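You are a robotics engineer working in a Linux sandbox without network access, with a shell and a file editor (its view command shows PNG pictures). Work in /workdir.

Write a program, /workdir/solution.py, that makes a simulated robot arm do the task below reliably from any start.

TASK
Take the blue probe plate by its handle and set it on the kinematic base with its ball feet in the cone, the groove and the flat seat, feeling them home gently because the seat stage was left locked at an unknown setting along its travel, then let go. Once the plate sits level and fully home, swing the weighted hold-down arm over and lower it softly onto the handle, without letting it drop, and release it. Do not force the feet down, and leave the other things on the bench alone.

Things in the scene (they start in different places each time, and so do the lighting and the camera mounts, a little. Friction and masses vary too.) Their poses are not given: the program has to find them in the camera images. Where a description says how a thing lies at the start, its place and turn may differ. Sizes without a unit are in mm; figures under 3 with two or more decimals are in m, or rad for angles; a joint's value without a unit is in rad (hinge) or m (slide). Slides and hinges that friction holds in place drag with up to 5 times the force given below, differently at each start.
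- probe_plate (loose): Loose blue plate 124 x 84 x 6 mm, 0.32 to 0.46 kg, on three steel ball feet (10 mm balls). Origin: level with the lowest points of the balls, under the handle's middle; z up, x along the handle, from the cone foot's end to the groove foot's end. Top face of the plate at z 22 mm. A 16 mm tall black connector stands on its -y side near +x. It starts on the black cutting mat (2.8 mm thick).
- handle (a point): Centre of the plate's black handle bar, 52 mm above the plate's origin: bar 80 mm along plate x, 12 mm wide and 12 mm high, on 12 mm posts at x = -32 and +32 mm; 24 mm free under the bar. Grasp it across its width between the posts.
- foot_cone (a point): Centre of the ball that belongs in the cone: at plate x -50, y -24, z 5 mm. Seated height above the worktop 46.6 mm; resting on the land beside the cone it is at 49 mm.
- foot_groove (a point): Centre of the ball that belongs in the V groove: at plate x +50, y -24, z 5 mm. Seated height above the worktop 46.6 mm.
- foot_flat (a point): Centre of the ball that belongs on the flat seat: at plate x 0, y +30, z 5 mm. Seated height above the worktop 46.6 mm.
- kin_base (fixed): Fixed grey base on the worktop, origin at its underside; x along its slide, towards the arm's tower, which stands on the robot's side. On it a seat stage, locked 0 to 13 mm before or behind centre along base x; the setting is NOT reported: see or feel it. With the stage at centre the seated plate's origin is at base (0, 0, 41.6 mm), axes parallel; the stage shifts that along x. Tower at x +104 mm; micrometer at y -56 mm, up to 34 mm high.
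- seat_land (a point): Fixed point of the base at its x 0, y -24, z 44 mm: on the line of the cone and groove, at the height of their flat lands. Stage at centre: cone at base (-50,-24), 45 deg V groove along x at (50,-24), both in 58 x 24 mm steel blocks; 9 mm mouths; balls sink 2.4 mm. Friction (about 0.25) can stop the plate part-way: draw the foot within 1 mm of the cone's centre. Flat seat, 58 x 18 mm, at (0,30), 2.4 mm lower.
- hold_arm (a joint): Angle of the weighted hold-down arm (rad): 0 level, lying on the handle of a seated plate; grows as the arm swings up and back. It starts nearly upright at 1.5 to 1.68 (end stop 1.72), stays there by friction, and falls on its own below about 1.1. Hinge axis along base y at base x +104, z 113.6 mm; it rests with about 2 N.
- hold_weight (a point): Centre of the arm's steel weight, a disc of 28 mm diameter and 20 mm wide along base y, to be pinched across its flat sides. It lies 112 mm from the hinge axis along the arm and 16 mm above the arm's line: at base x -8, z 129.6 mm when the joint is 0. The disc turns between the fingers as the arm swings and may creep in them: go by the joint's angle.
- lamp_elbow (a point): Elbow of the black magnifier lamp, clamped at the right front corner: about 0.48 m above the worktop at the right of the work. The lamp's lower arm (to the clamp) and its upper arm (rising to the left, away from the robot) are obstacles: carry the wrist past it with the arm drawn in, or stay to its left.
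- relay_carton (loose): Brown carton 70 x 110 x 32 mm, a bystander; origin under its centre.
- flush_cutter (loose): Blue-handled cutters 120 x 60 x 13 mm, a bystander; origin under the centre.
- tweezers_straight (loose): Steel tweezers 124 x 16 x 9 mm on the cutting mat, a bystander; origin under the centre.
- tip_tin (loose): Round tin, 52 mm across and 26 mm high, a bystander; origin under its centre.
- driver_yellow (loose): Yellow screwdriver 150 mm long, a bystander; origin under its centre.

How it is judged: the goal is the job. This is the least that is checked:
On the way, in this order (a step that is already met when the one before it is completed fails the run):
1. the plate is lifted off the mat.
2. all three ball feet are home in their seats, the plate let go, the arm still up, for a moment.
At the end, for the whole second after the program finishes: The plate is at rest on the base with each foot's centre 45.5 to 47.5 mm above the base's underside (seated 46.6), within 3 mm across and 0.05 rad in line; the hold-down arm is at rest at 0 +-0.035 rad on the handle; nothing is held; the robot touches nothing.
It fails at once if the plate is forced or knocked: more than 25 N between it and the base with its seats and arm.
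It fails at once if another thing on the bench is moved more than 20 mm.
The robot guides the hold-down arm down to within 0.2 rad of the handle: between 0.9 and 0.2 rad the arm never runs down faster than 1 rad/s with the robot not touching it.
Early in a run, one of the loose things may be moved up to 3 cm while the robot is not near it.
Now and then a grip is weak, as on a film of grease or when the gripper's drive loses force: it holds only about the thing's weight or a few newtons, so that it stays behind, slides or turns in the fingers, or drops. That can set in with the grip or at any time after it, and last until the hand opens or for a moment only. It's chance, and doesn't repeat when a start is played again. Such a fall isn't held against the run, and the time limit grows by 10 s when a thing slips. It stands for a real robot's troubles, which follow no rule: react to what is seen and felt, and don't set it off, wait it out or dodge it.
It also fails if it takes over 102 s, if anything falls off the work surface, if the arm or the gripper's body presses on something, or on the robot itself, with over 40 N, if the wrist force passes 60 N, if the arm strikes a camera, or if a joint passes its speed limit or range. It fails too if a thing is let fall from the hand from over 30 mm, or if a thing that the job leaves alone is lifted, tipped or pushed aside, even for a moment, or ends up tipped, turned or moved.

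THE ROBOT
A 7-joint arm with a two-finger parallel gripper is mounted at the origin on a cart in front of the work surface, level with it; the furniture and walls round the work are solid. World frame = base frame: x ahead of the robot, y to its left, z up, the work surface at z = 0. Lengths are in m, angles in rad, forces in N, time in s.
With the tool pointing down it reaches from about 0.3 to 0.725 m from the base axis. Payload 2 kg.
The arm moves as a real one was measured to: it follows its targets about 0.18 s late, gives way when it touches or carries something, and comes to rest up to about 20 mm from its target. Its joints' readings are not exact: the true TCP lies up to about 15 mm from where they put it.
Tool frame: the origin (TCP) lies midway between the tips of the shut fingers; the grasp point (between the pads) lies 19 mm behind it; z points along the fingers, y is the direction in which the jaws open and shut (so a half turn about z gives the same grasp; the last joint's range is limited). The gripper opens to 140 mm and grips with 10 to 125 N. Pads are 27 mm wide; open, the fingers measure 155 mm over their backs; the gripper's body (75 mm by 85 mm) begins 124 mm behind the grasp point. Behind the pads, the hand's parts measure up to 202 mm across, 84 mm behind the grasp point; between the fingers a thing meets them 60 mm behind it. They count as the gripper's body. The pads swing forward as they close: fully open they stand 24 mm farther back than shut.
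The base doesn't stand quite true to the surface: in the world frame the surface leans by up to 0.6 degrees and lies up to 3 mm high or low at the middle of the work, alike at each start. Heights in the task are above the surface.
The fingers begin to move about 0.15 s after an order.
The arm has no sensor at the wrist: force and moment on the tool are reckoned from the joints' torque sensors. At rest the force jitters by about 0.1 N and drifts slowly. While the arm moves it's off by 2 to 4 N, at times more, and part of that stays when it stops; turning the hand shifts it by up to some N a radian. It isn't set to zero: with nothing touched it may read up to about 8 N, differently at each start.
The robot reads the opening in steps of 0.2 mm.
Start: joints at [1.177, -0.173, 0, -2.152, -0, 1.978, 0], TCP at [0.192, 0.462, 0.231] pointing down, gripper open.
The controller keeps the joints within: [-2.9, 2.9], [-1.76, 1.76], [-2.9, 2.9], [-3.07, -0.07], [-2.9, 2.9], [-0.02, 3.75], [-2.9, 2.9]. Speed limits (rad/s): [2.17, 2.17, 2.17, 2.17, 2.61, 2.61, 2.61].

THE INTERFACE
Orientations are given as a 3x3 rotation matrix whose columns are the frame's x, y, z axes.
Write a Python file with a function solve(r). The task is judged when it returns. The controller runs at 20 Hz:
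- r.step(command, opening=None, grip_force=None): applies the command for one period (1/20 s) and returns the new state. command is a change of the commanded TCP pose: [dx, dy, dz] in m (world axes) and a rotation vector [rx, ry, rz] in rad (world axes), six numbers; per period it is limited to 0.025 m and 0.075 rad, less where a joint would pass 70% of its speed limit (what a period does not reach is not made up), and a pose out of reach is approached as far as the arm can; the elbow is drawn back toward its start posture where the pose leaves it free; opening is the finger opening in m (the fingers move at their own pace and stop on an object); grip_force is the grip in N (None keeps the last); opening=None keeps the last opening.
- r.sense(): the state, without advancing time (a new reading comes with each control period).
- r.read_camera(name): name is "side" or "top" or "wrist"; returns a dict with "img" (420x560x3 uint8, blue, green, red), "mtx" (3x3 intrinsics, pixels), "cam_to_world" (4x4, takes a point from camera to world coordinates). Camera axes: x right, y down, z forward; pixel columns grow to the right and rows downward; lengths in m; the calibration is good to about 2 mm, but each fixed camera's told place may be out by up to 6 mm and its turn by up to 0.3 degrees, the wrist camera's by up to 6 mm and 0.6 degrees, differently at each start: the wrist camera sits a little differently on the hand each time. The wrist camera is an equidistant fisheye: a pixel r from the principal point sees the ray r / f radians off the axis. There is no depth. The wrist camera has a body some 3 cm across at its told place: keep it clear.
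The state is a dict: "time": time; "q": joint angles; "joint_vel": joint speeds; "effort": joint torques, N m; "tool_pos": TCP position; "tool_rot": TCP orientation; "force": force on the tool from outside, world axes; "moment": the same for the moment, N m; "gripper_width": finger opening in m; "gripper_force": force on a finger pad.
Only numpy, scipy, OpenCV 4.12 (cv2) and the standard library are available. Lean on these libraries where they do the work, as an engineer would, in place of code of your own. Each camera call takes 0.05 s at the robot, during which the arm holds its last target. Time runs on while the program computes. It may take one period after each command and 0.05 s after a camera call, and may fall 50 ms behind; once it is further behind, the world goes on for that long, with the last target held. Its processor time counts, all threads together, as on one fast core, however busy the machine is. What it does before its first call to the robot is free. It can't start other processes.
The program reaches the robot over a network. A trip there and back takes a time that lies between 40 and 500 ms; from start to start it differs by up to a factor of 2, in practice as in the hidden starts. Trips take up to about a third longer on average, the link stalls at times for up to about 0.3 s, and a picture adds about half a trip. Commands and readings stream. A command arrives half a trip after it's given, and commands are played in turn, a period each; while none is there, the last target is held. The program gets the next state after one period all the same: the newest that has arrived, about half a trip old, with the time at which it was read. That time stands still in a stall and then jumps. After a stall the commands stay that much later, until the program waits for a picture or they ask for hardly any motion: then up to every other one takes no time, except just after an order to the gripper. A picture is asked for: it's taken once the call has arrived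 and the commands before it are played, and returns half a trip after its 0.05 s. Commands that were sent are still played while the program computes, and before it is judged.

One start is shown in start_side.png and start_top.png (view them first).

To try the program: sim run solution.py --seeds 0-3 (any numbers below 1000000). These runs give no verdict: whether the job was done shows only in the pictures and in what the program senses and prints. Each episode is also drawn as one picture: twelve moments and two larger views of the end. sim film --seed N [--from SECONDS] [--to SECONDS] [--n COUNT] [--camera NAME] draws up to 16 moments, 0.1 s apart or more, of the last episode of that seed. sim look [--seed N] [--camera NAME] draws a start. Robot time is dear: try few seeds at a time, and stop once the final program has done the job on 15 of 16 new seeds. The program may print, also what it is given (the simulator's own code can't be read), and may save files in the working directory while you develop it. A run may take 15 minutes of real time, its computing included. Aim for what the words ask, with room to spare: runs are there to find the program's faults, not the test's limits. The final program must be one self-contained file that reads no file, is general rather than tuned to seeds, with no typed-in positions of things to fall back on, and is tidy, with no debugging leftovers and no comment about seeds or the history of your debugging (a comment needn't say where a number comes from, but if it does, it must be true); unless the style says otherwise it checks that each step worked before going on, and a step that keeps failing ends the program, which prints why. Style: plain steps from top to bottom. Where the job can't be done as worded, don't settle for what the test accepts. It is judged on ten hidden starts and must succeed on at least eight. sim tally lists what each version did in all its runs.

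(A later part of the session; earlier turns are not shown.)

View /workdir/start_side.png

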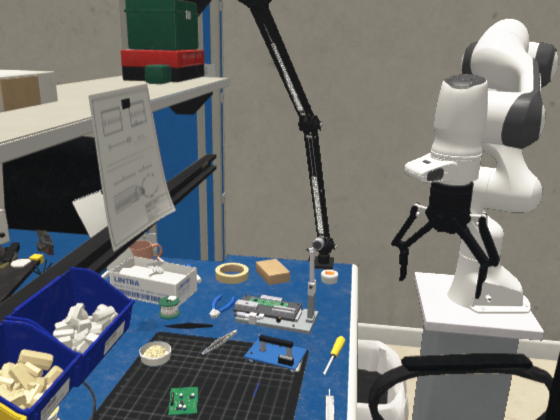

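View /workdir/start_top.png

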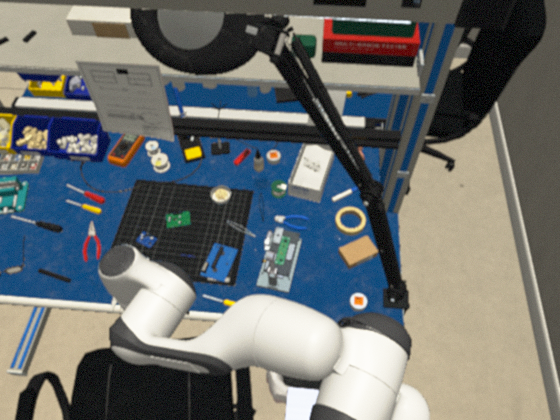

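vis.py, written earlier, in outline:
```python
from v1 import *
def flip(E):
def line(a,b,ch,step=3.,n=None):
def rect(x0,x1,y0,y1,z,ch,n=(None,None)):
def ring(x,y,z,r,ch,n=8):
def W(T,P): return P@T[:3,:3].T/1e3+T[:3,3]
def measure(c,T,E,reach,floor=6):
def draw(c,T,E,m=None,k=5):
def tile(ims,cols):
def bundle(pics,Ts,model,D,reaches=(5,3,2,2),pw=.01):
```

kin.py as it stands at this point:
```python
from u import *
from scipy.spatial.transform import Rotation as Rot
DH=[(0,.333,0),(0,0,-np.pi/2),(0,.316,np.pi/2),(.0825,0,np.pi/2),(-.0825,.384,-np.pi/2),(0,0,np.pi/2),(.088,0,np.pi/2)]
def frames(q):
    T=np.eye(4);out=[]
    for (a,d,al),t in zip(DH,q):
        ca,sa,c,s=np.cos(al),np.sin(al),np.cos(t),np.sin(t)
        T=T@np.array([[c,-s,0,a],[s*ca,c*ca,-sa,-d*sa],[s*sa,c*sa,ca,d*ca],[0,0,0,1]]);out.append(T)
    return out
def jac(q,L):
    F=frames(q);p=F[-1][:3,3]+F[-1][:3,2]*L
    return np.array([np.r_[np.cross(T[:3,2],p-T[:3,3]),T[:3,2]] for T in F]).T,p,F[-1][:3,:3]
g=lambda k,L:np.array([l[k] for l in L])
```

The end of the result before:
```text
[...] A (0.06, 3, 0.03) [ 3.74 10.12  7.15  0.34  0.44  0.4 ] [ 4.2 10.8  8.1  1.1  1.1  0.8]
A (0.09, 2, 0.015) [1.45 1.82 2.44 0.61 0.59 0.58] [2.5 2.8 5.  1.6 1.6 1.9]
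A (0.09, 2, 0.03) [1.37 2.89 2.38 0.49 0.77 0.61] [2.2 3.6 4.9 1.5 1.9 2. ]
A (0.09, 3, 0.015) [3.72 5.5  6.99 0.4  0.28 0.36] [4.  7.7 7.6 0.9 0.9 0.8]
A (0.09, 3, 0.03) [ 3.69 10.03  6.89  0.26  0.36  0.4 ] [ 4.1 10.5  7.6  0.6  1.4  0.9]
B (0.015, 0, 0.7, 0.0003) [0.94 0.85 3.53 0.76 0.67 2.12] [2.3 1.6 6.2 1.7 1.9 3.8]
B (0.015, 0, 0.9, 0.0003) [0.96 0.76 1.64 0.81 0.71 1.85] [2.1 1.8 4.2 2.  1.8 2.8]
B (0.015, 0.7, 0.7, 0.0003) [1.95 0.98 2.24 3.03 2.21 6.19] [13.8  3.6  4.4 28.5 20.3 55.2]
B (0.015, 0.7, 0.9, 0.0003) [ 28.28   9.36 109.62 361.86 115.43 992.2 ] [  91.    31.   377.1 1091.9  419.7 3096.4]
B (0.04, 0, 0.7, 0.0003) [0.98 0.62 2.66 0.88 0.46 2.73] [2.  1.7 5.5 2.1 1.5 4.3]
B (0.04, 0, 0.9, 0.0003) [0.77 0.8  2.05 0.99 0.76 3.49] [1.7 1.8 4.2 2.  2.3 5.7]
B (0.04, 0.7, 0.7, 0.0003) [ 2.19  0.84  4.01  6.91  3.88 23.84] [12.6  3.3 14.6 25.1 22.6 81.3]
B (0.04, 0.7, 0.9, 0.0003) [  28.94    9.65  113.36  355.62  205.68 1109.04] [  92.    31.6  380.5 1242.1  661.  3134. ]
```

```bash
cd /workdir; mkdir -p looks; for s in $(seq 2 17); do f=$(sim look --seed $s --camera top | awk '{print $2}'); cp $f looks/top_$s.png; done
python3 -c "
from vis import *
cv2.imwrite('pics/a.png',tile([cv2.resize(cv2.imread(f'looks/top_{s}.png')[180:330,160:360],None,fx=2.2,fy=2.2,interpolation=cv2.INTER_CUBIC) for s in range(2,18)],4))"
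```

View /workdir/pics/a.png

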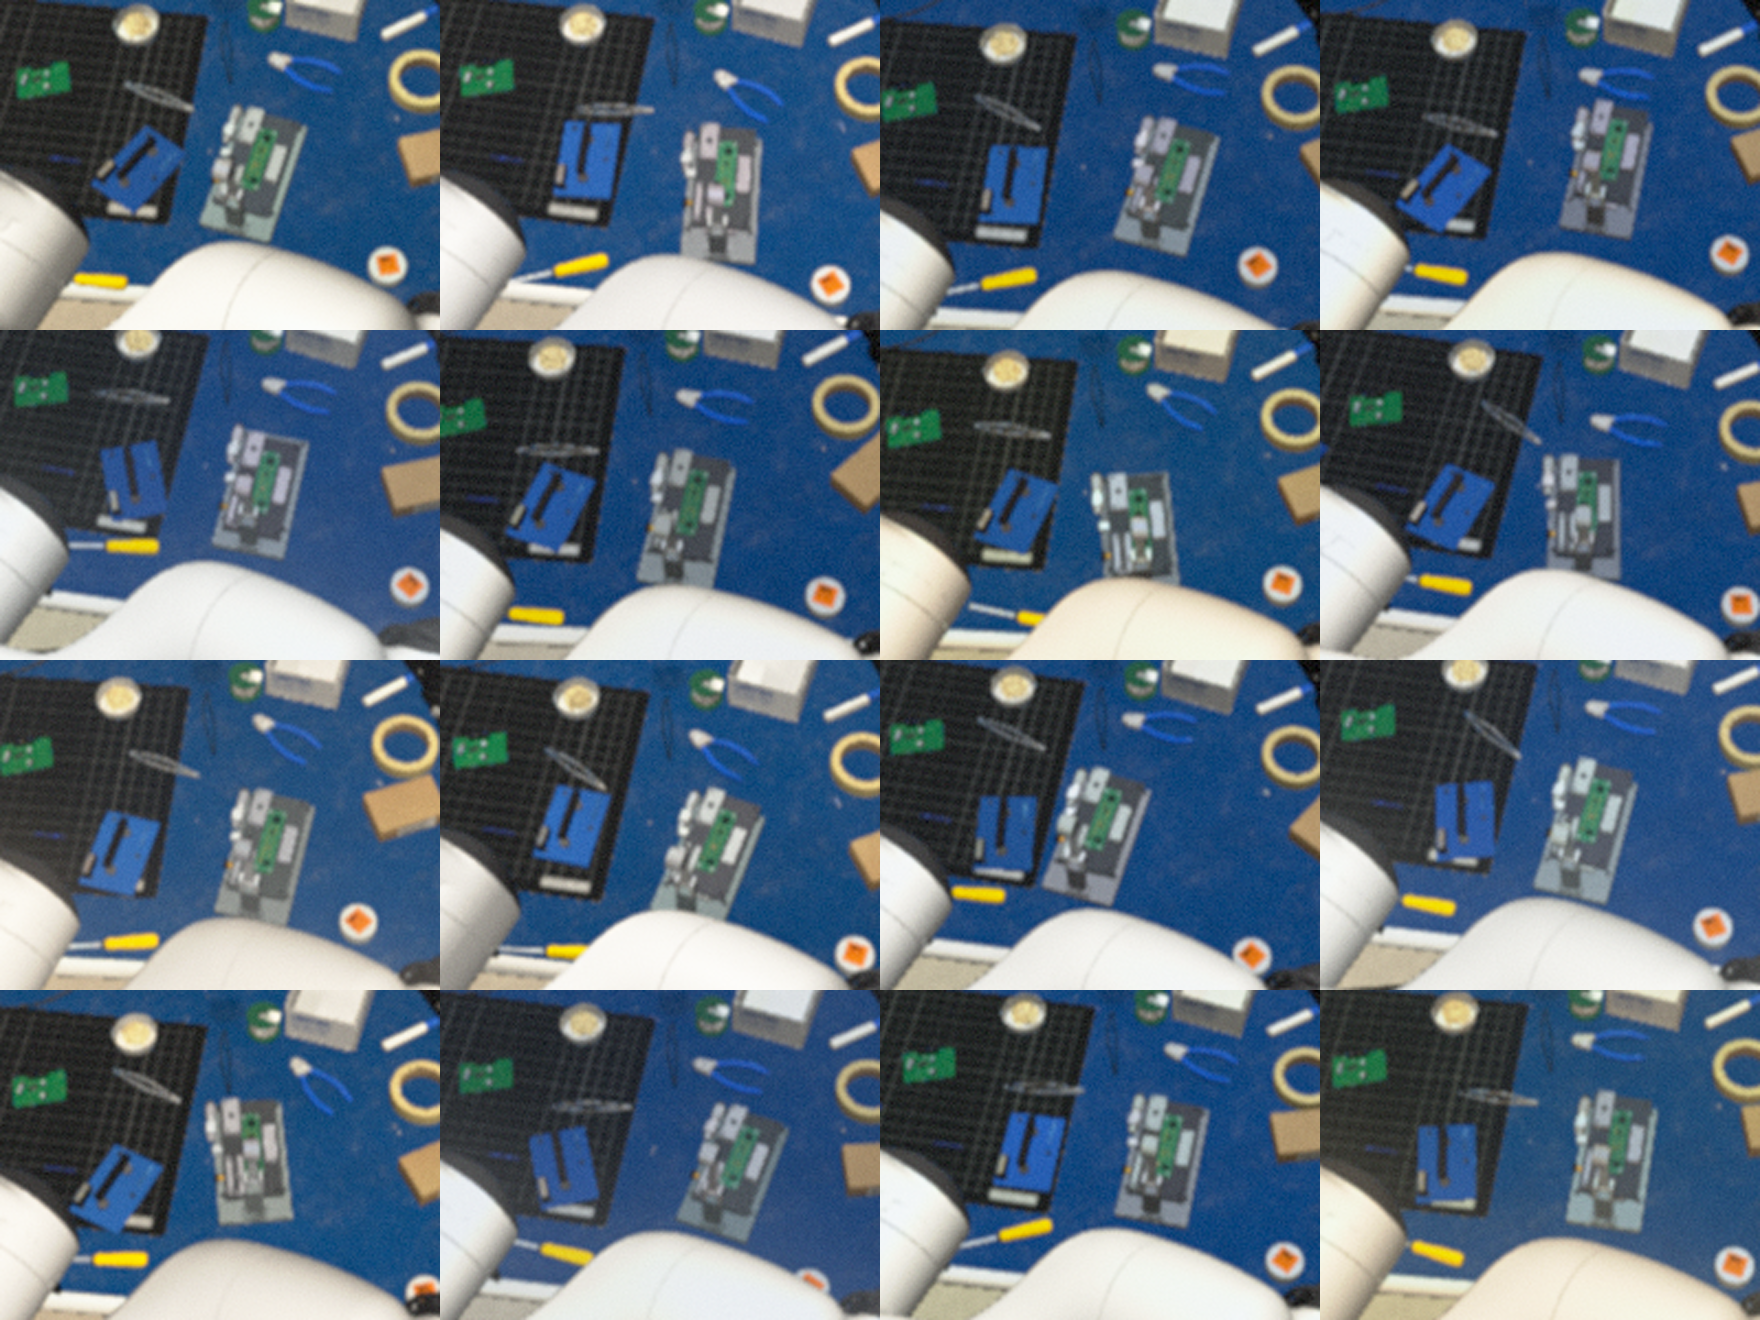

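```bash
cd /workdir; cat > lamp.py <<'E'
from kin import *
A=np.array([0.494,-0.002,0.484]);B=np.array([0.603,0.240,0.771]);Z=np.array([.42,-.13,0.05]);H=np.array([0.60,0.39,0.80])
def seg(p,a,b):
    t=np.clip((p-a)@(b-a)/((b-a)@(b-a)),0,1);return np.linalg.norm(p-a-t*(b-a))
def spheres(q):
    F=frames(q);o=F[6][:3,3];z=F[6][:3,2];w=F[5][:3,3];e=F[3][:3,3]
    S=[(o+z*k,.048) for k in (-.04,0,.05,.1,.15)]+[(w,.06)]+[(w+(e-w)*k,.065) for k in (.25,.5,.75,1)]
    return S
def clear(q):
    out=[]
    for p,r in spheres(q):
        d=p-H;out.append(min(seg(p,A,B)-.022,seg(p,Z,A)-.022,np.hypot(max(np.hypot(*d[:2])-.14,0),max(abs(d[2])-.035,0)))-r)
    return min(out)
if __name__=='__main__':
    ims=[]
    o=pickle.load(open('d/e1_2.pkl','rb'));ps=o['pics']
    for c,q in [(ps[1],ps[1]['s']['q']),(ps[2],ps[2]['s']['q'])]+[(pickle.load(open('d/e0_0.pkl','rb'))[n],o['log'][0]['q']) for n in('top','side')]:
        im=cv2.resize(c['img'],None,fx=1.5,fy=1.5)
        for p,r in spheres(q)+[(A+(B-A)*k,.022) for k in np.linspace(0,1,6)]+[(Z,.022),(H,.14)]:
            cv2.circle(im,tuple((proj(c,p,False)*1.5).astype(int)),int(1.5*r*c['mtx'][0,0]/np.linalg.norm(p-c['cam_to_world'][:3,3])),(0,0,255))
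        ims.append(im)
    cv2.imwrite('pics/a.png',np.vstack([np.hstack(ims[:2]),np.hstack(ims[2:])]))
    print(min(clear(l['q']) for l in o['log']))
E
python3 lamp.py
```

View /workdir/pics/a.png

```text
0.07124779963342716
```

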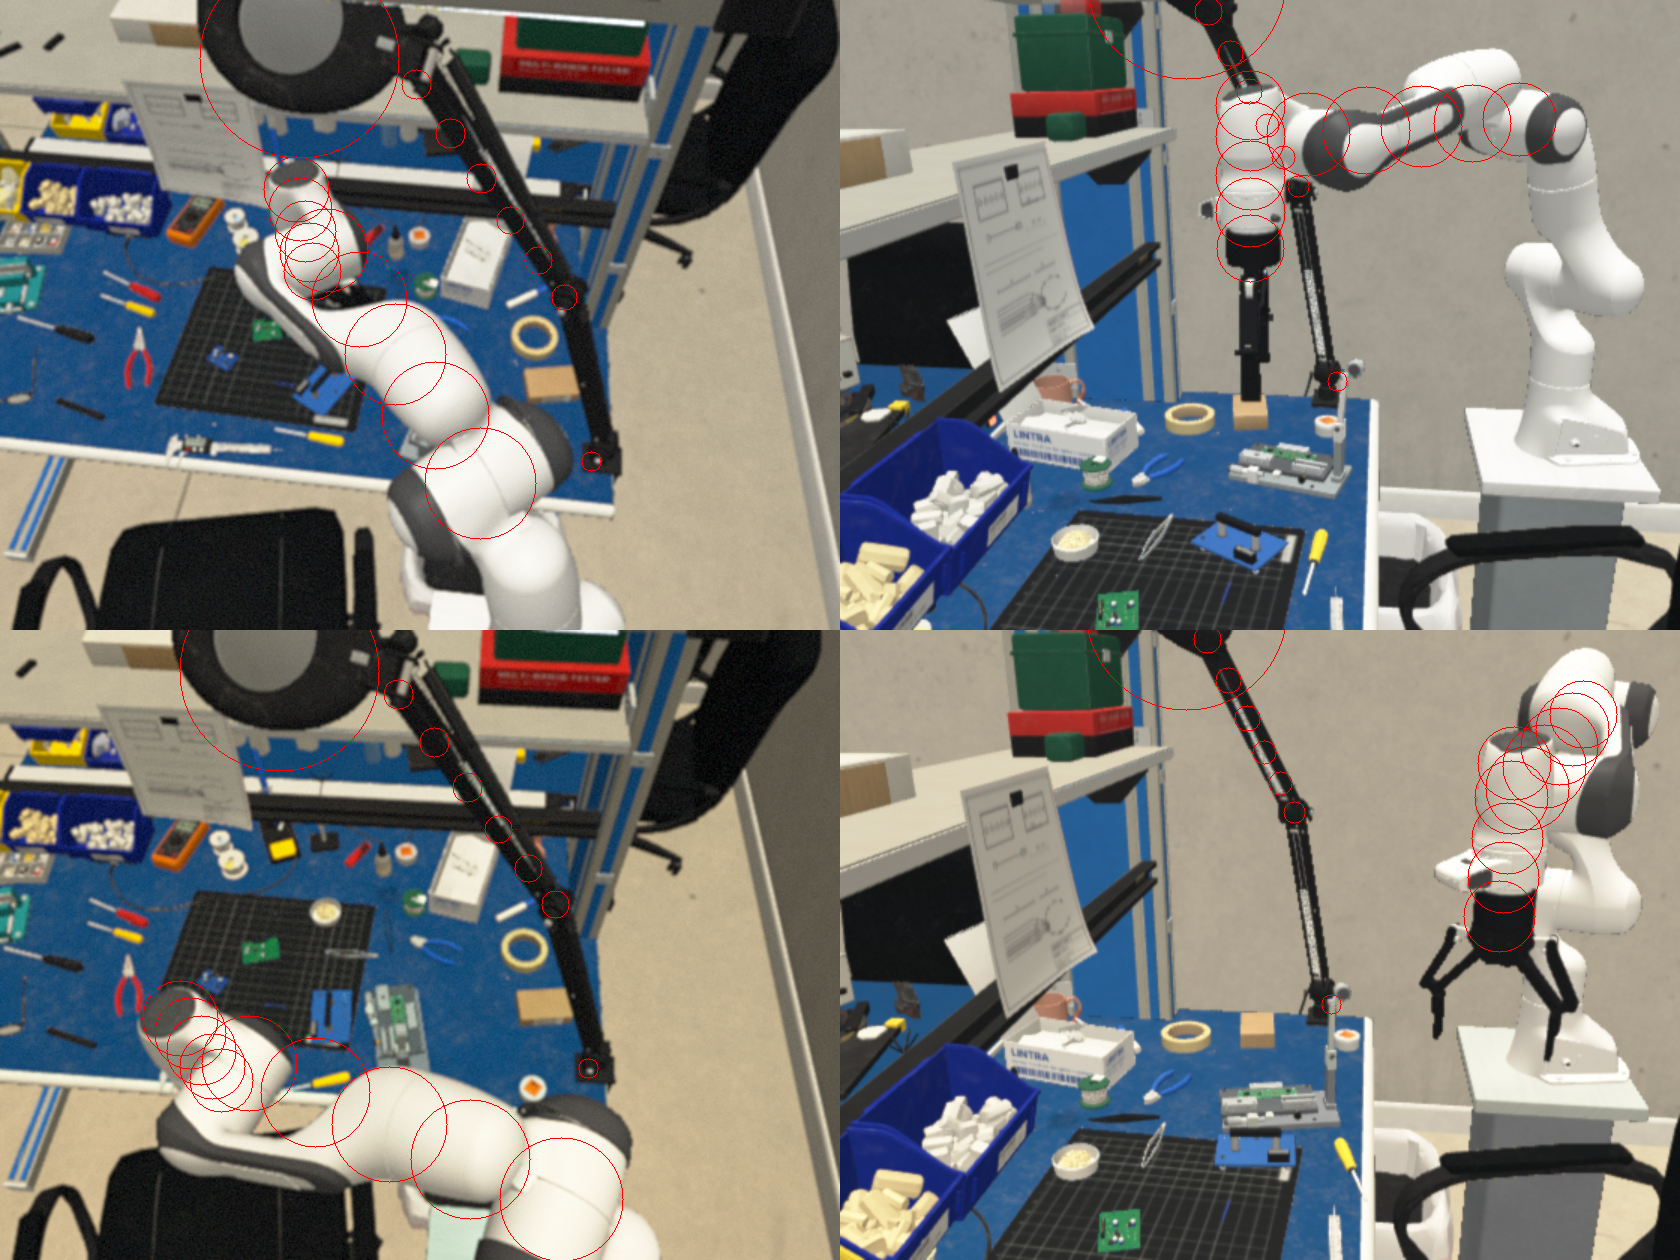

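```bash
cd /workdir; cat > solution.py <<'E'
"""Seat the probe plate on the kinematic base, then lower the hold-down arm onto its handle.

Poses are 4x4 matrices in metres; the shapes of things are written in millimetres.
"""
import cv2
import numpy as np
from scipy.optimize import least_squares
from scipy.spatial.transform import Rotation

MM = 1e-3
PERIOD = 0.05


class Failure(Exception):
    """A step did not work; the text says why."""


# ---------------------------------------------------------------- poses

def pose(xyz=(0, 0, 0), turn=(0, 0, 0)):
    result = np.eye(4)
    result[:3, :3] = Rotation.from_rotvec(turn).as_matrix()
    result[:3, 3] = xyz
    return result


def shift(x=0, y=0, z=0):
    """A translation given in millimetres."""
    return pose(np.array([x, y, z]) * MM)


def twist(start, end):
    """Translation and rotation vector, in world axes, that lead from one pose to another."""
    turn = Rotation.from_matrix(end[:3, :3] @ start[:3, :3].T).as_rotvec()
    return np.r_[end[:3, 3] - start[:3, 3], turn]


def displaced(start, by):
    result = pose(start[:3, 3] + by[:3], by[3:])
    result[:3, :3] = result[:3, :3] @ start[:3, :3]
    return result


def to_world(frame, points):
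    return np.asarray(points) * MM @ frame[:3, :3].T + frame[:3, 3]


def to_local(frame, points):
    return (np.asarray(points) - frame[:3, 3]) @ frame[:3, :3] / MM


def heading(frame):
    return np.arctan2(frame[1, 0], frame[0, 0])


# ---------------------------------------------------------------- the robot

LINKS = [(0, 0.333, 0), (0, 0, -1), (0, 0.316, 1), (0.0825, 0, 1), (-0.0825, 0.384, -1), (0, 0, 1),
         (0.088, 0, 1)]  # offset, length, twist in quarter turns
FLANGE, TIP = 0.107, 0.3509
JOINT_STIFFNESS = np.diag([40, 30, 50, 25, 35, 25, 10])
FLANGE_STIFFNESS = np.diag([400, 400, 400, 15, 15, 15])
JOINT_FRICTION = np.array([0.7, 1.1, 0.6, 1.0, 0.65, 0.86, 0.45])
ELBOW_PULL = 0.033  # share of joint 3's angle that the controller takes back each period


def kinematics(q):
    """The tool's pose, its Jacobian and the arm's stiffness in joint space."""
    frame, axes, origins = np.eye(4), [], []
    for (offset, length, quarter), angle in zip(LINKS, q):
        ca, sa, c, s = 1 - abs(quarter), quarter, np.cos(angle), np.sin(angle)
        frame = frame @ np.array([[c, -s, 0, offset], [s * ca, c * ca, -sa, -length * sa],
                                  [s * sa, c * sa, ca, length * ca], [0, 0, 0, 1]])
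        axes.append(frame[:3, 2])
        origins.append(frame[:3, 3])
    at_flange, at_tip = (np.c_[np.cross(axes, origins[-1] + reach * axes[-1] - origins), axes].T
                         for reach in (FLANGE, TIP))
    frame[:3, 3] += TIP * axes[-1]
    return frame, at_tip, JOINT_STIFFNESS + at_flange.T @ FLANGE_STIFFNESS @ at_flange


class Robot:
    """Drives the soft arm: its target is led by what joint friction, sag and the load will take."""

    def __init__(self, r):
        self.r = r
        self.state = r.sense()
        self.goal = self.sent = self.tool
        self.q = np.array(self.state["q"])  # joint angles that belong to the goal
        self.way = np.zeros(7)              # direction in which each joint was last asked to turn
        self.lead = np.zeros(7)             # the same, smoothed
        self.trim = np.zeros(7)             # learnt joint torques that cancel the sag
        self.force = np.zeros(3)            # force that the hand is to exert
        self.lever = np.zeros(3)            # where it is to act, from the tool's origin
        self.opening = self.grip_force = None
        self.camera_fix = np.eye(4)
        self.mount = np.linalg.inv(self.tool) @ r.read_camera("wrist")["cam_to_world"]

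    @property
    def tool(self):
        result = pose(self.state["tool_pos"])
        result[:3, :3] = self.state["tool_rot"]
        return result

    @property
    def width(self):
        return self.state["gripper_width"] / MM

    def tick(self, goal=None):
        """One control period. With a goal the joints are helped over their friction."""
        planned, jacobian, stiffness = kinematics(self.q)
        inverse = np.linalg.pinv(jacobian)
        if goal is not None:
            self.goal = goal
        turn = inverse @ twist(planned, self.goal)
        turn -= ELBOW_PULL * self.q[2] * (np.eye(7) - inverse @ jacobian)[:, 2]
        self.q = self.q + turn
        if goal is not None:
            self.way = np.where(np.abs(turn) > 2e-5, np.sign(turn), self.way)
        self.lead += np.clip(self.way - self.lead, -0.5, 0.5)
        wrench = np.r_[self.force, np.cross(self.lever, self.force)]
        torque = self.trim + JOINT_FRICTION * self.lead + jacobian.T @ wrench
        step = twist(self.sent, displaced(self.goal, jacobian @ np.linalg.solve(stiffness, torque)))
        step /= max(1, np.linalg.norm(step[:3]) / 0.022, np.linalg.norm(step[3:]) / 0.065,
                    np.abs(inverse @ step).max() / 0.065)
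        self.sent = displaced(self.sent, step)
        self.state = self.r.step(step, self.opening, self.grip_force)

    def wait(self, seconds):
        for _ in range(round(seconds / PERIOD)):
            self.tick()

    def settle(self):
        """Wait until the hand has come to rest."""
        self.wait(0.25)
        for _ in range(10):
            before, time = self.tool, self.state["time"]
            self.wait(0.1)
            if self.state["time"] > time and np.linalg.norm(twist(before, self.tool)[:3]) < 0.2 * MM:
                return

    def follow(self, path, learn=False, stop=None):
        """Go along a list of goals, one a period. Returns False if stop() ended it early."""
        for i, goal in enumerate(path):
            self.tick(goal)
            if stop and stop():
                return False
            if learn and i > 10:
                # The readings are late, so only the miss from the recent stretch of path counts.
                misses = np.array([twist(self.tool, past) for past in path[max(i - 10, 0):i - 2]])
                miss = misses[np.linalg.norm(misses[:, :3], axis=1).argmin()]
                _, jacobian, stiffness = kinematics(self.q)
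                self.trim += 0.09 * stiffness @ np.linalg.pinv(jacobian) @ miss
        return True

    def move(self, goal, speed=0.2, stop=None):
        start, way = self.goal, twist(self.goal, goal)
        seconds = 0.4 + max(np.linalg.norm(way[:3]) / speed, np.linalg.norm(way[3:]) / 0.7)
        return self.follow([displaced(start, way * u) for u in eased(seconds)], stop=stop)

    def hand(self, width, force=None):
        self.opening, self.grip_force = width * MM, force

    def look(self):
        self.settle()
        shot = self.r.read_camera("wrist")
        tool = shot["cam_to_world"] @ np.linalg.inv(self.mount)
        return Picture(shot, tool @ self.camera_fix @ self.mount, tool)


def eased(seconds):
    u = np.linspace(0, 1, round(seconds / PERIOD) + 1)[1:]
    return u * u * (3 - 2 * u)


# ---------------------------------------------------------------- pictures

GREY, BLUE, RED, NOT_BLACK = range(4)
LINEAR = (255 * (np.arange(256) / 255) ** 2.2).astype(np.float32)


class Picture:
    """A camera image. One that comes with the tool's pose is from the wrist's fisheye."""

    def __init__(self, shot, camera, tool=None):
        self.image, self.mtx, self.camera, self.tool = shot["img"], shot["mtx"], camera, tool
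        self.eye = camera[:3, 3]
        # In linear light a blurred edge stays where it is.
        b, g, r = cv2.split(cv2.GaussianBlur(cv2.LUT(self.image, LINEAR), (0, 0), 0.6))
        grey = cv2.GaussianBlur(self.image.max(axis=2).astype(np.float32), (0, 0), 0.8)
        black = np.percentile(grey[::4, ::4], 8)
        self.layers = cv2.merge([(b + g + r) / 3, b - r, r, 4 * np.minimum(grey, 2 * black + 5)])

    def project(self, points):
        p = (points - self.eye) @ self.camera[:3, :3]
        off_axis = np.hypot(p[..., :1], p[..., 1:2]) + 1e-12
        scale = 1 / p[..., 2:] if self.tool is None else np.arctan2(off_axis, p[..., 2:]) / off_axis
        return p[..., :2] * scale * np.diag(self.mtx)[:2] + self.mtx[:2, 2]

    def search(self, patches, centre, radius, turns, pixel, blue_only=False):
        """Coarse pose of a level thing within radius (mm) of a point, by matching a painted likeness.

        patches are (x0, x1, y0, y1, z, colour) rectangles; the first one is the backdrop.
        """
        x0, x1, y0, y1, height, _ = patches[0]
        half = int((radius + np.hypot(max(-x0, x1), max(-y0, y1))) / pixel)
        grid = np.arange(-half, half + 1) * pixel
        plane = np.dstack([*np.meshgrid(grid, grid), np.full((len(grid),) * 2, height)])
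        uv = self.project(to_world(pose(centre), plane)).astype(np.float32)
        source = self.layers[..., BLUE] if blue_only else self.image.astype(np.float32)
        view = cv2.remap(cv2.GaussianBlur(source, (0, 0), 0.8), uv, None, cv2.INTER_LINEAR)
        best_score, best_pose = -1, None
        for turn in turns:
            frame = pose(centre, (0, 0, turn))
            eye = to_local(frame, self.eye)
            likeness = np.zeros((y1 - y0, x1 - x0) + view.shape[2:], np.float32)
            for a0, a1, b0, b1, z, colour in patches:
                corner = (height - z) * eye[:2] / (eye[2] - z) - (x0, y0)
                cv2.rectangle(likeness, np.int32(corner + (a0, b0)), np.int32(corner + (a1, b1)), colour, -1)
            likeness = cv2.resize(likeness, None, fx=1 / pixel, fy=1 / pixel, interpolation=cv2.INTER_AREA)
            spin = cv2.getRotationMatrix2D((half, half), np.degrees(turn), 1)
            scores = cv2.matchTemplate(cv2.warpAffine(view, spin, view.shape[:2]), likeness,
                                       cv2.TM_CCOEFF_NORMED)
            _, score, _, (u, v) = cv2.minMaxLoc(scores)
            if score > best_score:
                best_score = score
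                best_pose = frame @ shift((u + 0.5 - half) * pixel - x0, (v + 0.5 - half) * pixel - y0)
        return best_pose

    def steps(self, frame, edges, offsets):
        """The edge points' pixels, their normals, and the fall in brightness at offsets along these."""
        uv = self.project(to_world(frame, edges[:, :3]))
        along = self.project(to_world(frame, edges[:, :3] + 0.1 * edges[:, 3:6])) - uv
        normal = np.c_[-along[:, 1], along[:, 0]] / np.linalg.norm(along, axis=1, keepdims=True)
        spots = uv[:, None] + np.r_[offsets - 0.5, offsets + 0.5][:, None] * normal[:, None]
        values = cv2.remap(self.layers, spots.astype(np.float32), None, cv2.INTER_CUBIC,
                           borderMode=cv2.BORDER_REPLICATE)
        inner, outer = np.split(values[np.arange(len(uv)), :, edges[:, 6].astype(int)], 2, axis=1)
        return uv, normal, inner - outer

    def support(self, frame, edges):
        """How strongly the picture shows these edges just where they would be."""
        return np.tanh(self.steps(frame, edges, np.zeros(1))[2] / 30).mean()

    def fit(self, start, edges, slack, reaches):
        """Refine a pose on its edges. Returns it with the share of the edge points that agree.

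        slack is the doubt about the start along (mm) and about (rad) its own axes, and reaches
        says how many pixels to look to either side, round by round.
        """
        slack = np.array(slack) * [MM, MM, MM, 1, 1, 1]
        change = np.zeros(6)

        def moved(x):
            return start @ pose(*(x * slack).reshape(2, 3))

        def misses(x):
            return ((self.project(to_world(moved(x), points)) - found) * normal).sum(axis=1)

        for reach in reaches:
            offsets = np.arange(-reach, reach + 0.1, 0.5)
            uv, normal, fall = self.steps(moved(change), edges, offsets)
            peak = fall[:, 1:-1].argmax(axis=1) + 1
            before, top, after = (fall[np.arange(len(peak)), peak + k] for k in (-1, 0, 1))
            seen = (top > 6) & (top > before) & (top > after)
            offset = offsets[peak] + 0.25 * (before - after) / np.minimum(before - 2 * top + after, -1e-6)
            points, found, normal = edges[seen, :3], (uv + offset[:, None] * normal)[seen], normal[seen]
            change = least_squares(lambda x: np.r_[misses(x), 0.3 * x], change, loss="cauchy",
                                   f_scale=0.3 * max(1, reach - 2), ftol=1e-4, max_nfev=20).x
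        return moved(change), np.sum(np.abs(misses(change)) < 0.6) / len(edges)


# ---------------------------------------------------------------- what the things look like
# An edge point is a row (x, y, z, tangent, layer), with the brighter side to the tangent's left.

def line(a, b, layer, spacing=3):
    a, b = np.array(a, float), np.array(b, float)
    length = np.linalg.norm(b - a)
    tangent = (b - a) / length
    along = np.linspace(1.5, length - 1.5, max(2, round(length / spacing)))
    return np.array([[*(a + s * tangent), *tangent, layer] for s in along])


def outline(x0, x1, y0, y1, z, layer, dark=False):
    """A rectangle; z may give a height for each side, in the order -y, +x, +y, -x."""
    corners = [(x0, y0), (x1, y0), (x1, y1), (x0, y1), (x0, y0)]
    edges = np.vstack([line((*a, h), (*b, h), layer)
                       for a, b, h in zip(corners, corners[1:], np.broadcast_to(z, 4))])
    edges[:, 3:6] *= -1 if dark else 1
    return edges


def circle(x, y, z, radius, layer, count, dark=False):
    angles = np.arange(count) * 2 * np.pi / count
    sense = -1 if dark else 1
    return np.array([[x + radius * c, y + radius * s, z, -sense * s, sense * c, 0, layer]
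                     for c, s in zip(np.cos(angles), np.sin(angles))])


STEEL = (220, 220, 220)
BASE_PATCHES = [(-108, 108, -72, 72, 36, (140, 85, 40)), (-86, 114, -53, 53, 12, (190, 190, 185)),
                (-80, 80, -42, 42, 32, (110, 110, 110)), (-80, -20, -62, -50, 32, STEEL),
                (-52, 52, -11, 17, 40, (105, 140, 75)), (-29, 29, 21, 39, 42, STEEL),
                (-79, -21, -36, -12, 44, STEEL), (21, 79, -36, -12, 44, STEEL),
                (21, 79, -28, -20, 44, (110, 110, 110))]
PLATE_PATCHES = [(-76, 76, -56, 56, 22, 20), (-62, 62, -42, 42, 22, 150), (19, 51, -38, -26, 22, 0),
                 (19, 51, -38, -26, 38, 0), (-39, -25, -7, 7, 24, 0), (25, 39, -7, 7, 24, 0),
                 (-40, 40, -7, 7, 54, 0)]

# In the stage's frame: the base's frame, shifted by the stage's setting.
STAGE_EDGES = np.vstack(
    [outline(-79, -21, -36, -12, 44, GREY), outline(21, 79, -36, -28.5, 44, GREY),
     outline(21, 79, -19.5, -12, 44, GREY), outline(-29, 29, 21, 39, 41.6, GREY),
     circle(-50, -24, 44, 4.4, GREY, 12, dark=True)]
    + [circle(x, -31.5, 44, 1.6, GREY, 4, dark=True) for x in (-74, -26, 26, 74)]
    + [circle(x, y, 41.2, 2.3, RED, 8) for x in (-47, 47) for y in (-6.4, 13.5)]
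    + [circle(x, y, 40.3, 1.4, RED, 4) for x in range(-24, 25, 8) for y in (-1.45, 8.6)])
# In the base's frame: the bottom plate and the tops of the hinge's cheeks.
BASE_EDGES = np.vstack([line((20, -52.6, 11.5), (113.4, -52.6, 11.5), RED),
                        line((113.4, -52.6, 11.5), (113.4, -22, 11.5), RED, 2),
                        line((113.4, 22, 11.5), (113.4, 52.6, 11.5), RED, 2),
                        line((113.4, 52.6, 11.5), (-70, 52.6, 11.5), RED),
                        outline(96, 112, -13, -8, 121.5, RED), outline(96, 112, 8, 13, 121.5, RED)])
# In the tool's frame, with the hand fully open: the ends and inner sides of the fingertips.
FINGER_EDGES = np.vstack([line((-13.5, 70, -24), (-13.5, 76, -24), NOT_BLACK, 1),
                          line((13.5, 70, -24), (-13.5, 70, -24), NOT_BLACK, 2),
                          line((-13.5, -76, -24), (-13.5, -70, -24), NOT_BLACK, 1),
                          line((-13.5, -70, -24), (13.5, -70, -24), NOT_BLACK, 2)])

FEET = np.array([(-50, -24, 5), (50, -24, 5), (0, 30, 5)])  # cone, groove, flat
SEAT = shift(z=41.6)                                        # the seated plate in the stage's frame
HAND_DOWN = pose(turn=(0, np.pi, 0))                        # fingers down, camera on the +x side
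HANDLE_GRASP = shift(z=52 - 15) @ HAND_DOWN
LEAN = pose(turn=(0, 0.25, 0))                              # keeps the wrist back from the lamp
PLATE_WEIGHT = 3.8


def plate_edges(picture, plate):
    """The plate's edges as seen from this camera: a side that faces it shows its lower edge."""
    x, y, _ = to_local(plate, picture.eye)

    def heights(half_x, half_y, top, low):
        return np.where([y < -half_y, x > half_x, y > half_y, x < -half_x], low, top)

    return np.vstack([outline(-62, 62, -42, 42, heights(62, 42, 22, 20), BLUE),
                      outline(-40, 40, -6, 6, heights(40, 6, 58, 48), BLUE, dark=True)]
                     + [circle(fx, fy, 24, 3.4, BLUE, 8, dark=True) for fx, fy, _ in FEET[[0, 2]]])


def base_edges(setting):
    """All edges of the base, in the stage's frame."""
    return np.vstack([STAGE_EDGES, BASE_EDGES - [setting, 0, 0, 0, 0, 0, 0]])


def weight_centre(base, angle):
    """The hold-down weight's centre, with the base's axes."""
    c, s = np.cos(angle), np.sin(angle)
    return base @ shift(104 - 112 * c + 16 * s, 0, 113.6 + 112 * s + 16 * c)


# ---------------------------------------------------------------- finding the things

def find_base(picture, centre, radius, turns, pixel):
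    return picture.search(BASE_PATCHES, centre, radius, turns, pixel)


def measure_stage(picture, guess):
    """The stage's pose and its setting along the base, from a picture with nothing on it."""
    stage, _ = picture.fit(guess, STAGE_EDGES, (5, 5, 10, 0.005, 0.005, 0.05), (6, 4, 3, 2))
    setting = 0
    for span, reaches in ((16, (3, 2)), (1.5, (2,))):
        setting = max(setting + np.linspace(-span, span, 31),
                      key=lambda s: picture.support(stage @ shift(-s), BASE_EDGES))
        stage, agree = picture.fit(stage, base_edges(setting), (5, 5, 5, 0.03, 0.03, 0.03), reaches)
    print("stage", stage[:3, 3] / MM, Rotation.from_matrix(stage[:3, :3]).as_euler("xyz"), setting, agree)
    if agree < 0.5:
        raise Failure("the base is not where the coarse search put it")
    return stage, setting


def measure_plate(picture, guess, slack=(5, 5, 10, 0.01, 0.01, 0.05), reaches=(6, 4, 3, 2)):
    plate, agree = picture.fit(guess, plate_edges(picture, guess), slack, reaches)
    print("plate", plate[:3, 3] / MM, Rotation.from_matrix(plate[:3, :3]).as_euler("xyz"), agree)
    return plate, agree


def find_plate(picture, stage, centre, radius):
    """Search for the plate round a point at the height at which it is thought to stand."""
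    rough = picture.search(PLATE_PATCHES, centre, radius, np.arange(-np.pi, np.pi, 0.2), 4, True)
    turns = heading(rough) + np.arange(-0.15, 0.16, 0.05)
    guess = picture.search(PLATE_PATCHES, rough[:3, 3], 15, np.r_[turns, turns + np.pi], 2, True)
    guess[:3, :3] = (stage @ pose(turn=(0, 0, heading(guess) - heading(stage))))[:3, :3]
    plate, agree = measure_plate(picture, guess)
    if agree < 0.4:
        raise Failure("the plate cannot be found")
    return plate


def measure_stage_under(picture, stage, setting, plate):
    """The stage's pose from those of its edges that the plate leaves in view."""
    edges = base_edges(setting)
    eye, points = to_local(plate, picture.eye), to_local(plate, to_world(stage, edges[:, :3]))
    through = points + (eye - points) * (20 - points[:, 2:]) / (eye[2] - points[:, 2:])
    clear = (np.abs(through[:, :2]) > (65, 45)).any(axis=1)
    stage, agree = picture.fit(stage, edges[clear], (1, 1, 0.5, 0.002, 0.002, 0.003), (4, 2, 2))
    print("stage under", stage[:3, 3] / MM, Rotation.from_matrix(stage[:3, :3]).as_euler("xyz"), agree)
    return stage


def measure_hold_arm(picture, base):
    """The hold-down arm's angle, from the dark face of its weight."""
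    side = np.sign(to_local(base, picture.eye)[1])
    face = shift(y=10 * side) @ pose(turn=(-side * np.pi / 2, 0, 0))
    rim = circle(0, 0, 0, 10, GREY, 24, dark=True)
    angles = np.arange(-0.1, 1.75, 0.008)
    scores = [picture.support(weight_centre(base, angle) @ face, rim) for angle in angles]
    print("arm", angles[np.argmax(scores)], max(scores))
    if max(scores) < 0.15:
        raise Failure("the hold-down arm's weight cannot be seen")
    return angles[np.argmax(scores)]


def seating_error(plate, stage):
    """How far (mm) the cone foot is from the cone's centre or the groove foot from the groove's line."""
    off = to_local(stage @ SEAT, to_world(plate, FEET)) - FEET
    print("feet", off.round(2).tolist())
    return max(np.hypot(*off[0, :2]), abs(off[1, 1]))


# ---------------------------------------------------------------- the steps

def approach(robot, goal, height, seconds, short=0.0, stop=None):
    """Come down onto a pose with every joint turning one way, so that none is left stuck short."""
    _, jacobian, _ = kinematics(robot.q)
    sideways = np.array([0.005, 0, 0.005, 0, 0.01, 0, 0.015]) * np.where(robot.way[[0, 1, 0, 3, 4, 5, 6]] < 0, -1, 1)
    way = np.r_[0, 0, -height * MM, 0, 0, 0] + jacobian @ sideways
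    robot.move(displaced(goal, -way), stop=stop)
    left = (1 - np.linspace(0, 1, round(seconds / PERIOD))) ** 1.5
    path = [displaced(goal, -way * u) for u in left]
    learning = np.sum(left * height >= short)
    return robot.follow(path[:learning], learn=True, stop=stop) and robot.follow(path[learning:], stop=stop)


def survey(robot):
    """Find the base and the plate, and where the fingers really are in the wrist camera's view."""
    shot = robot.r.read_camera("top")
    top = Picture(shot, shot["cam_to_world"])
    towards_robot = np.pi + np.arange(-0.75, 0.76, 0.15)
    base = find_base(top, (0.5, 0, 0), 450, towards_robot, 4)

    robot.hand(140)
    robot.move(base @ shift(0, -140, 260) @ HAND_DOWN, speed=0.25)
    picture = robot.look()
    guess = find_base(picture, base[:3, 3], 35, heading(base) + np.arange(-0.2, 0.21, 0.04), 2)
    stage, setting = measure_stage(picture, guess)
    below = robot.goal[:3, 3] * (1, 1, 0) + (0, 0, stage[2, 3])
    plate = find_plate(picture, stage, below, 200)

    # Down beside the base first: higher up, the lamp is in the wrist's way.
    robot.move(stage @ shift(0, -110, 115) @ HAND_DOWN)
    robot.move(stage @ SEAT @ shift(z=25) @ HANDLE_GRASP)
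    picture = robot.look()
    fingers, agree = picture.fit(picture.tool, FINGER_EDGES, (5, 5, 5, 0, 0, 0), (14, 8, 4, 2))
    print("fingers", to_local(picture.tool, fingers[:3, 3]), agree)
    if agree < 0.6:
        raise Failure("the fingertips cannot be seen")
    robot.camera_fix = np.linalg.inv(fingers) @ picture.tool
    picture = robot.look()
    guess = find_base(picture, stage[:3, 3], 20, heading(stage) + np.array([-0.02, 0, 0.02]), 2)
    guess[:3, :3] = stage[:3, :3]
    stage, setting = measure_stage(picture, guess)
    return stage, setting, plate


def pick_plate(robot, stage, plate):
    robot.hand(140)
    robot.move(plate @ shift(z=65) @ HANDLE_GRASP)
    plate = find_plate(robot.look(), stage, plate[:3, 3], 45)
    robot.hand(36)
    approach(robot, plate @ HANDLE_GRASP, 40, 1.8)
    robot.settle()
    print("grasp miss", twist(robot.tool, robot.goal) / MM)
    robot.hand(0, 40)
    robot.wait(0.8)
    print("width", robot.width, robot.state["gripper_force"])
    held = np.linalg.inv(robot.tool) @ plate
    robot.force = np.array([0, 0, PLATE_WEIGHT])
    robot.move(displaced(robot.goal, np.r_[0, 0, (stage @ SEAT)[2, 3] + 25 * MM - plate[2, 3], 0, 0, 0]), speed=0.1)
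    return held


def seat_plate(robot, stage, setting, held):
    robot.move(stage @ SEAT @ shift(z=25) @ np.linalg.inv(held), speed=0.13)
    picture = robot.look()
    plate, agree = measure_plate(picture, picture.tool @ held, (3, 3, 2, 0.01, 0.02, 0.02))
    held = np.linalg.inv(picture.tool) @ plate
    stage = measure_stage_under(picture, stage, setting, plate)
    approach(robot, stage @ SEAT @ np.linalg.inv(held), 22, 3, short=2)
    robot.settle()
    seating_error(robot.tool @ held, stage)
    robot.way[:] = 0
    robot.lever = to_world(robot.goal @ held, (-10, -5, 5)) - robot.goal[:3, 3]
    for u in eased(0.6):
        robot.force = np.array([0, 0, PLATE_WEIGHT - u * (PLATE_WEIGHT + 5)])
        robot.tick()
    robot.look()
    seating_error(robot.tool @ held, stage)
    for t in np.arange(0, 2.4, PERIOD):
        size = 5 * min(1, t / 0.4, (2.4 - t) / 1.0)
        robot.force = stage[:3, :3] @ [size * np.cos(t * 2 * np.pi / 0.8), 0.6 * size * np.sin(t * 2 * np.pi / 0.8), -5]
        robot.tick()
    robot.force = np.zeros(3)
    robot.look()
    seating_error(robot.tool @ held, stage)
    robot.lever = np.zeros(3)
    robot.hand(36)
    robot.wait(0.5)
    robot.move(stage @ SEAT @ shift(z=30) @ HANDLE_GRASP)
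    robot.hand(140)
    robot.wait(0.3)
    picture = robot.look()
    plate, agree = measure_plate(picture, stage @ SEAT)
    stage = measure_stage_under(picture, stage, setting, plate)
    seating_error(plate, stage)
    return stage


def lower_hold_arm(robot, stage, setting):
    base = stage @ shift(-setting)
    grasp = LEAN @ shift(z=-17) @ HAND_DOWN
    robot.move(stage @ shift(0, -110, 120) @ HAND_DOWN)
    robot.move(base @ shift(50, -120, 265) @ HAND_DOWN)
    picture = robot.look()
    plate, agree = measure_plate(picture, stage @ SEAT)
    seen = measure_stage_under(picture, plate @ np.linalg.inv(SEAT), setting, plate)
    angle = measure_hold_arm(picture, seen @ shift(-setting))
    robot.hand(50)
    robot.move(weight_centre(base, angle) @ shift(z=60) @ grasp)
    robot.look()
    approach(robot, weight_centre(base, angle) @ grasp, 45, 1.8)
    robot.look()
    robot.hand(0, 20)
    robot.wait(0.8)
    print("width", robot.width, robot.state["gripper_force"])
    robot.look()
    robot.follow([weight_centre(base, angle + (0.12 - angle) * u) @ grasp for u in eased(4)])
    robot.look()
    robot.follow([weight_centre(base, a) @ grasp for a in np.linspace(0.12, -0.06, 30)])
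    robot.look()
    robot.hand(50)
    robot.wait(0.6)
    robot.move(displaced(robot.goal, np.r_[0, 0, 0.045, 0, 0, 0]))
    robot.hand(140)
    robot.move(stage @ shift(0, -90, 150) @ HAND_DOWN)
    picture = robot.look()
    plate, agree = measure_plate(picture, stage @ SEAT)
    seen = measure_stage_under(picture, plate @ np.linalg.inv(SEAT), setting, plate)
    seating_error(plate, seen)
    measure_hold_arm(picture, seen @ shift(-setting))


def solve(r):
    robot = Robot(r)
    try:
        stage, setting, plate = survey(robot)
        held = pick_plate(robot, stage, plate)
        stage = seat_plate(robot, stage, setting, held)
        lower_hold_arm(robot, stage, setting)
    except Failure as failure:
        print("Stopped:", failure)
E
cat > rec.txt <<'E'

_solve = solve
class _Rec:
    def __init__(s, r): s.r=r; s.log=[]; s.pics=[]
    def sense(s): return s.r.sense()
    def step(s, c, o=None, f=None):
        st=s.r.step(c,o,f); R=_robots[-1]
        s.log.append(dict(st,cmd=np.array(c),op=o,gf=f,goal=R.goal.copy(),sent=R.sent.copy(),trim=R.trim.copy(),lead=R.lead.copy(),want=R.force.copy())); return st
    def read_camera(s, n):
        c=s.r.read_camera(n); s.pics.append(dict(c,name=n,i=len(s.log),t=s.r.sense()['time'],fix=_robots[-1].camera_fix.copy())); return c
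_robots=[]
_init=Robot.__init__
def _i(self,r): _robots.append(self); _init(self,r)
Robot.__init__=_i
def solve(r):
    import pickle,builtins,traceback
    np.set_printoptions(precision=3,suppress=True,linewidth=200)
    p=_Rec(r); out=[]
    def pr(*a):
        s='%.1f [%d] '%(r.sense()['time'],len(p.pics)-1)+' '.join(('%.3f'%x if isinstance(x,float) else str(x)) for x in a); out.append(s); builtins.print(s)
    globals()['print']=pr
    try: _solve(p)
    except Exception: builtins.print(traceback.format_exc())
    tag='%05d'%(int(p.pics[0]['img'].sum())%100000)
    pickle.dump(dict(log=p.log,pics=p.pics,out=out),open('/workdir/d/%s_%s.pkl'%(_RUN,tag),'wb')); builtins.print('saved %s_%s'%(_RUN,tag))
E
cat > go.sh <<'E'
#!/bin/bash
# go.sh name seeds [extra file]
(cat solution.py; echo "_RUN='$1'"; cat rec.txt; [ -n "$3" ] && cat $3) > t.py
sim run t.py --seeds $2
E
chmod +x go.sh
cat > o1.py <<'E'
from solution import *
import pickle,time
np.set_printoptions(precision=3,suppress=True)
for f in ('d/e0_0.pkl','d/e0_1.pkl'):
    o=pickle.load(open(f,'rb'));t=time.process_time()
    top=Picture(o['top'],o['top']['cam_to_world']);b=find_base(top,(0.5,0,0),450,np.pi+np.arange(-.75,.76,.15),4);print(b[:3,3],heading(b),time.process_time()-t)
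for s in range(2,18):
    c=dict(o['top'],img=cv2.imread(f'looks/top_{s}.png'));top=Picture(c,c['cam_to_world']);bb=find_base(top,(0.5,0,0),450,np.pi+np.arange(-.75,.76,.15),4);print(s,bb[:3,3],heading(bb))
o=pickle.load(open('d/e1_2.pkl','rb'));base=pose((.505,.18,0),(0,0,2.9))
for i in (0,3,4,5,6):
    c=o['pics'][i];tool=pose(c['s']['tool_pos']);tool[:3,:3]=c['s']['tool_rot'];t=time.process_time()
    p=Picture(c,c['cam_to_world'],tool)
    g=find_base(p,base[:3,3],35,heading(base)+np.arange(-.2,.21,.04),2);print(g[:3,3],heading(g))
    st,se=measure_stage(p,g);print(time.process_time()-t);t=time.process_time()
    pl=find_plate(p,st,np.r_[tool[:2,3],st[2,3]],200);print(time.process_time()-t)
    f,a=p.fit(tool,FINGER_EDGES,(5,5,5,0,0,0),(14,8,4,2));print('fingers',to_local(tool,f[:3,3]),a)
    if i==0: measure_hold_arm(p,st@shift(-se))
E
python3 o1.py
```

```text
[0.511 0.257 0.   ] -2.841592653589793 0.3308015910000002
[0.494 0.176 0.   ] 2.8415926535897933 0.3132908590000003
2 [0.57  0.238 0.   ] 2.991592653589793
3 [0.55  0.194 0.   ] 3.141592653589793
4 [0.555 0.188 0.   ] 2.991592653589793
5 [0.59 0.19 0.  ] 3.141592653589793
6 [0.586 0.232 0.   ] 2.991592653589793
7 [0.546 0.242 0.   ] 3.141592653589793
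8 [0.52  0.232 0.   ] -2.991592653589793
9 [0.549 0.224 0.   ] -2.991592653589793
10 [0.535 0.219 0.   ] 2.991592653589793
11 [0.533 0.209 0.   ] 2.8415926535897933
12 [0.562 0.288 0.   ] 2.991592653589793
13 [0.588 0.219 0.   ] 2.991592653589793
14 [0.574 0.248 0.   ] -2.991592653589793
15 [0.562 0.18  0.   ] 2.8415926535897933
16 [0.58  0.196 0.   ] 2.991592653589793
17 [0.59  0.182 0.   ] 3.141592653589793
[0.501 0.178 0.   ] 2.86
stage [501.522 182.445  10.12 ] [0.004 0.015 2.863] 8.633333333333331 0.9581497797356828
0.2684047000000005
plate [555.742 432.971   4.87 ] [0.043 0.017 2.615] 0.8657407407407407
0.1464664899999999
fingers [2.119 0.98  4.397] 0.3
arm 1.6680000000000015 0.5760174
[0.501 0.176 0.   ] 2.86
stage [500.887 182.813   8.916] [0.001 0.017 2.865] 8.433333333333332 0.8524229074889867
0.2176192400000012
plate [556.755 416.428   5.622] [0.042 0.019 2.615] 0.7962962962962963
0.1178782389999995
fingers [5.755 1.865 9.193] 0.4
[0.501 0.176 0.   ] 2.86
stage [500.497 183.153   8.831] [0.    0.018 2.865] 8.533333333333331 0.8546255506607929
0.24843552000000102
plate [556.299 416.784   6.159] [0.039 0.016 2.615] 0.7685185185185185
0.11882234100000133
fingers [-3.905  2.857 13.202] 0.3
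[0.506 0.179 0.   ] 2.86
stage [505.281 181.274   7.395] [0.006 0.02  2.866] 8.633333333333331 0.9251101321585903
0.20912925000000016
plate [560.905 416.962   4.065] [0.037 0.015 2.617] 0.7314814814814815
0.12568417900000028
fingers [ 1.776 -0.771 -1.728] 0.275
[0.504 0.179 0.   ] 2.86
stage [504.992 181.422   6.772] [0.006 0.021 2.866] 7.866666666666665 0.9185022026431718
0.2563457909999993
plate [282.763 167.619   6.772] [ 0.021 -0.005 -1.933] 0.004629629629629629
Traceback (most recent call last):
  File "/workdir/o1.py", line 15, in <module>
    pl=find_plate(p,st,np.r_[tool[:2,3],st[2,3]],200);print(time.process_time()-t)
  File "/workdir/solution.py", line 395, in find_plate
    raise Failure("the plate cannot be found")
solution.Failure: the plate cannot be found
```

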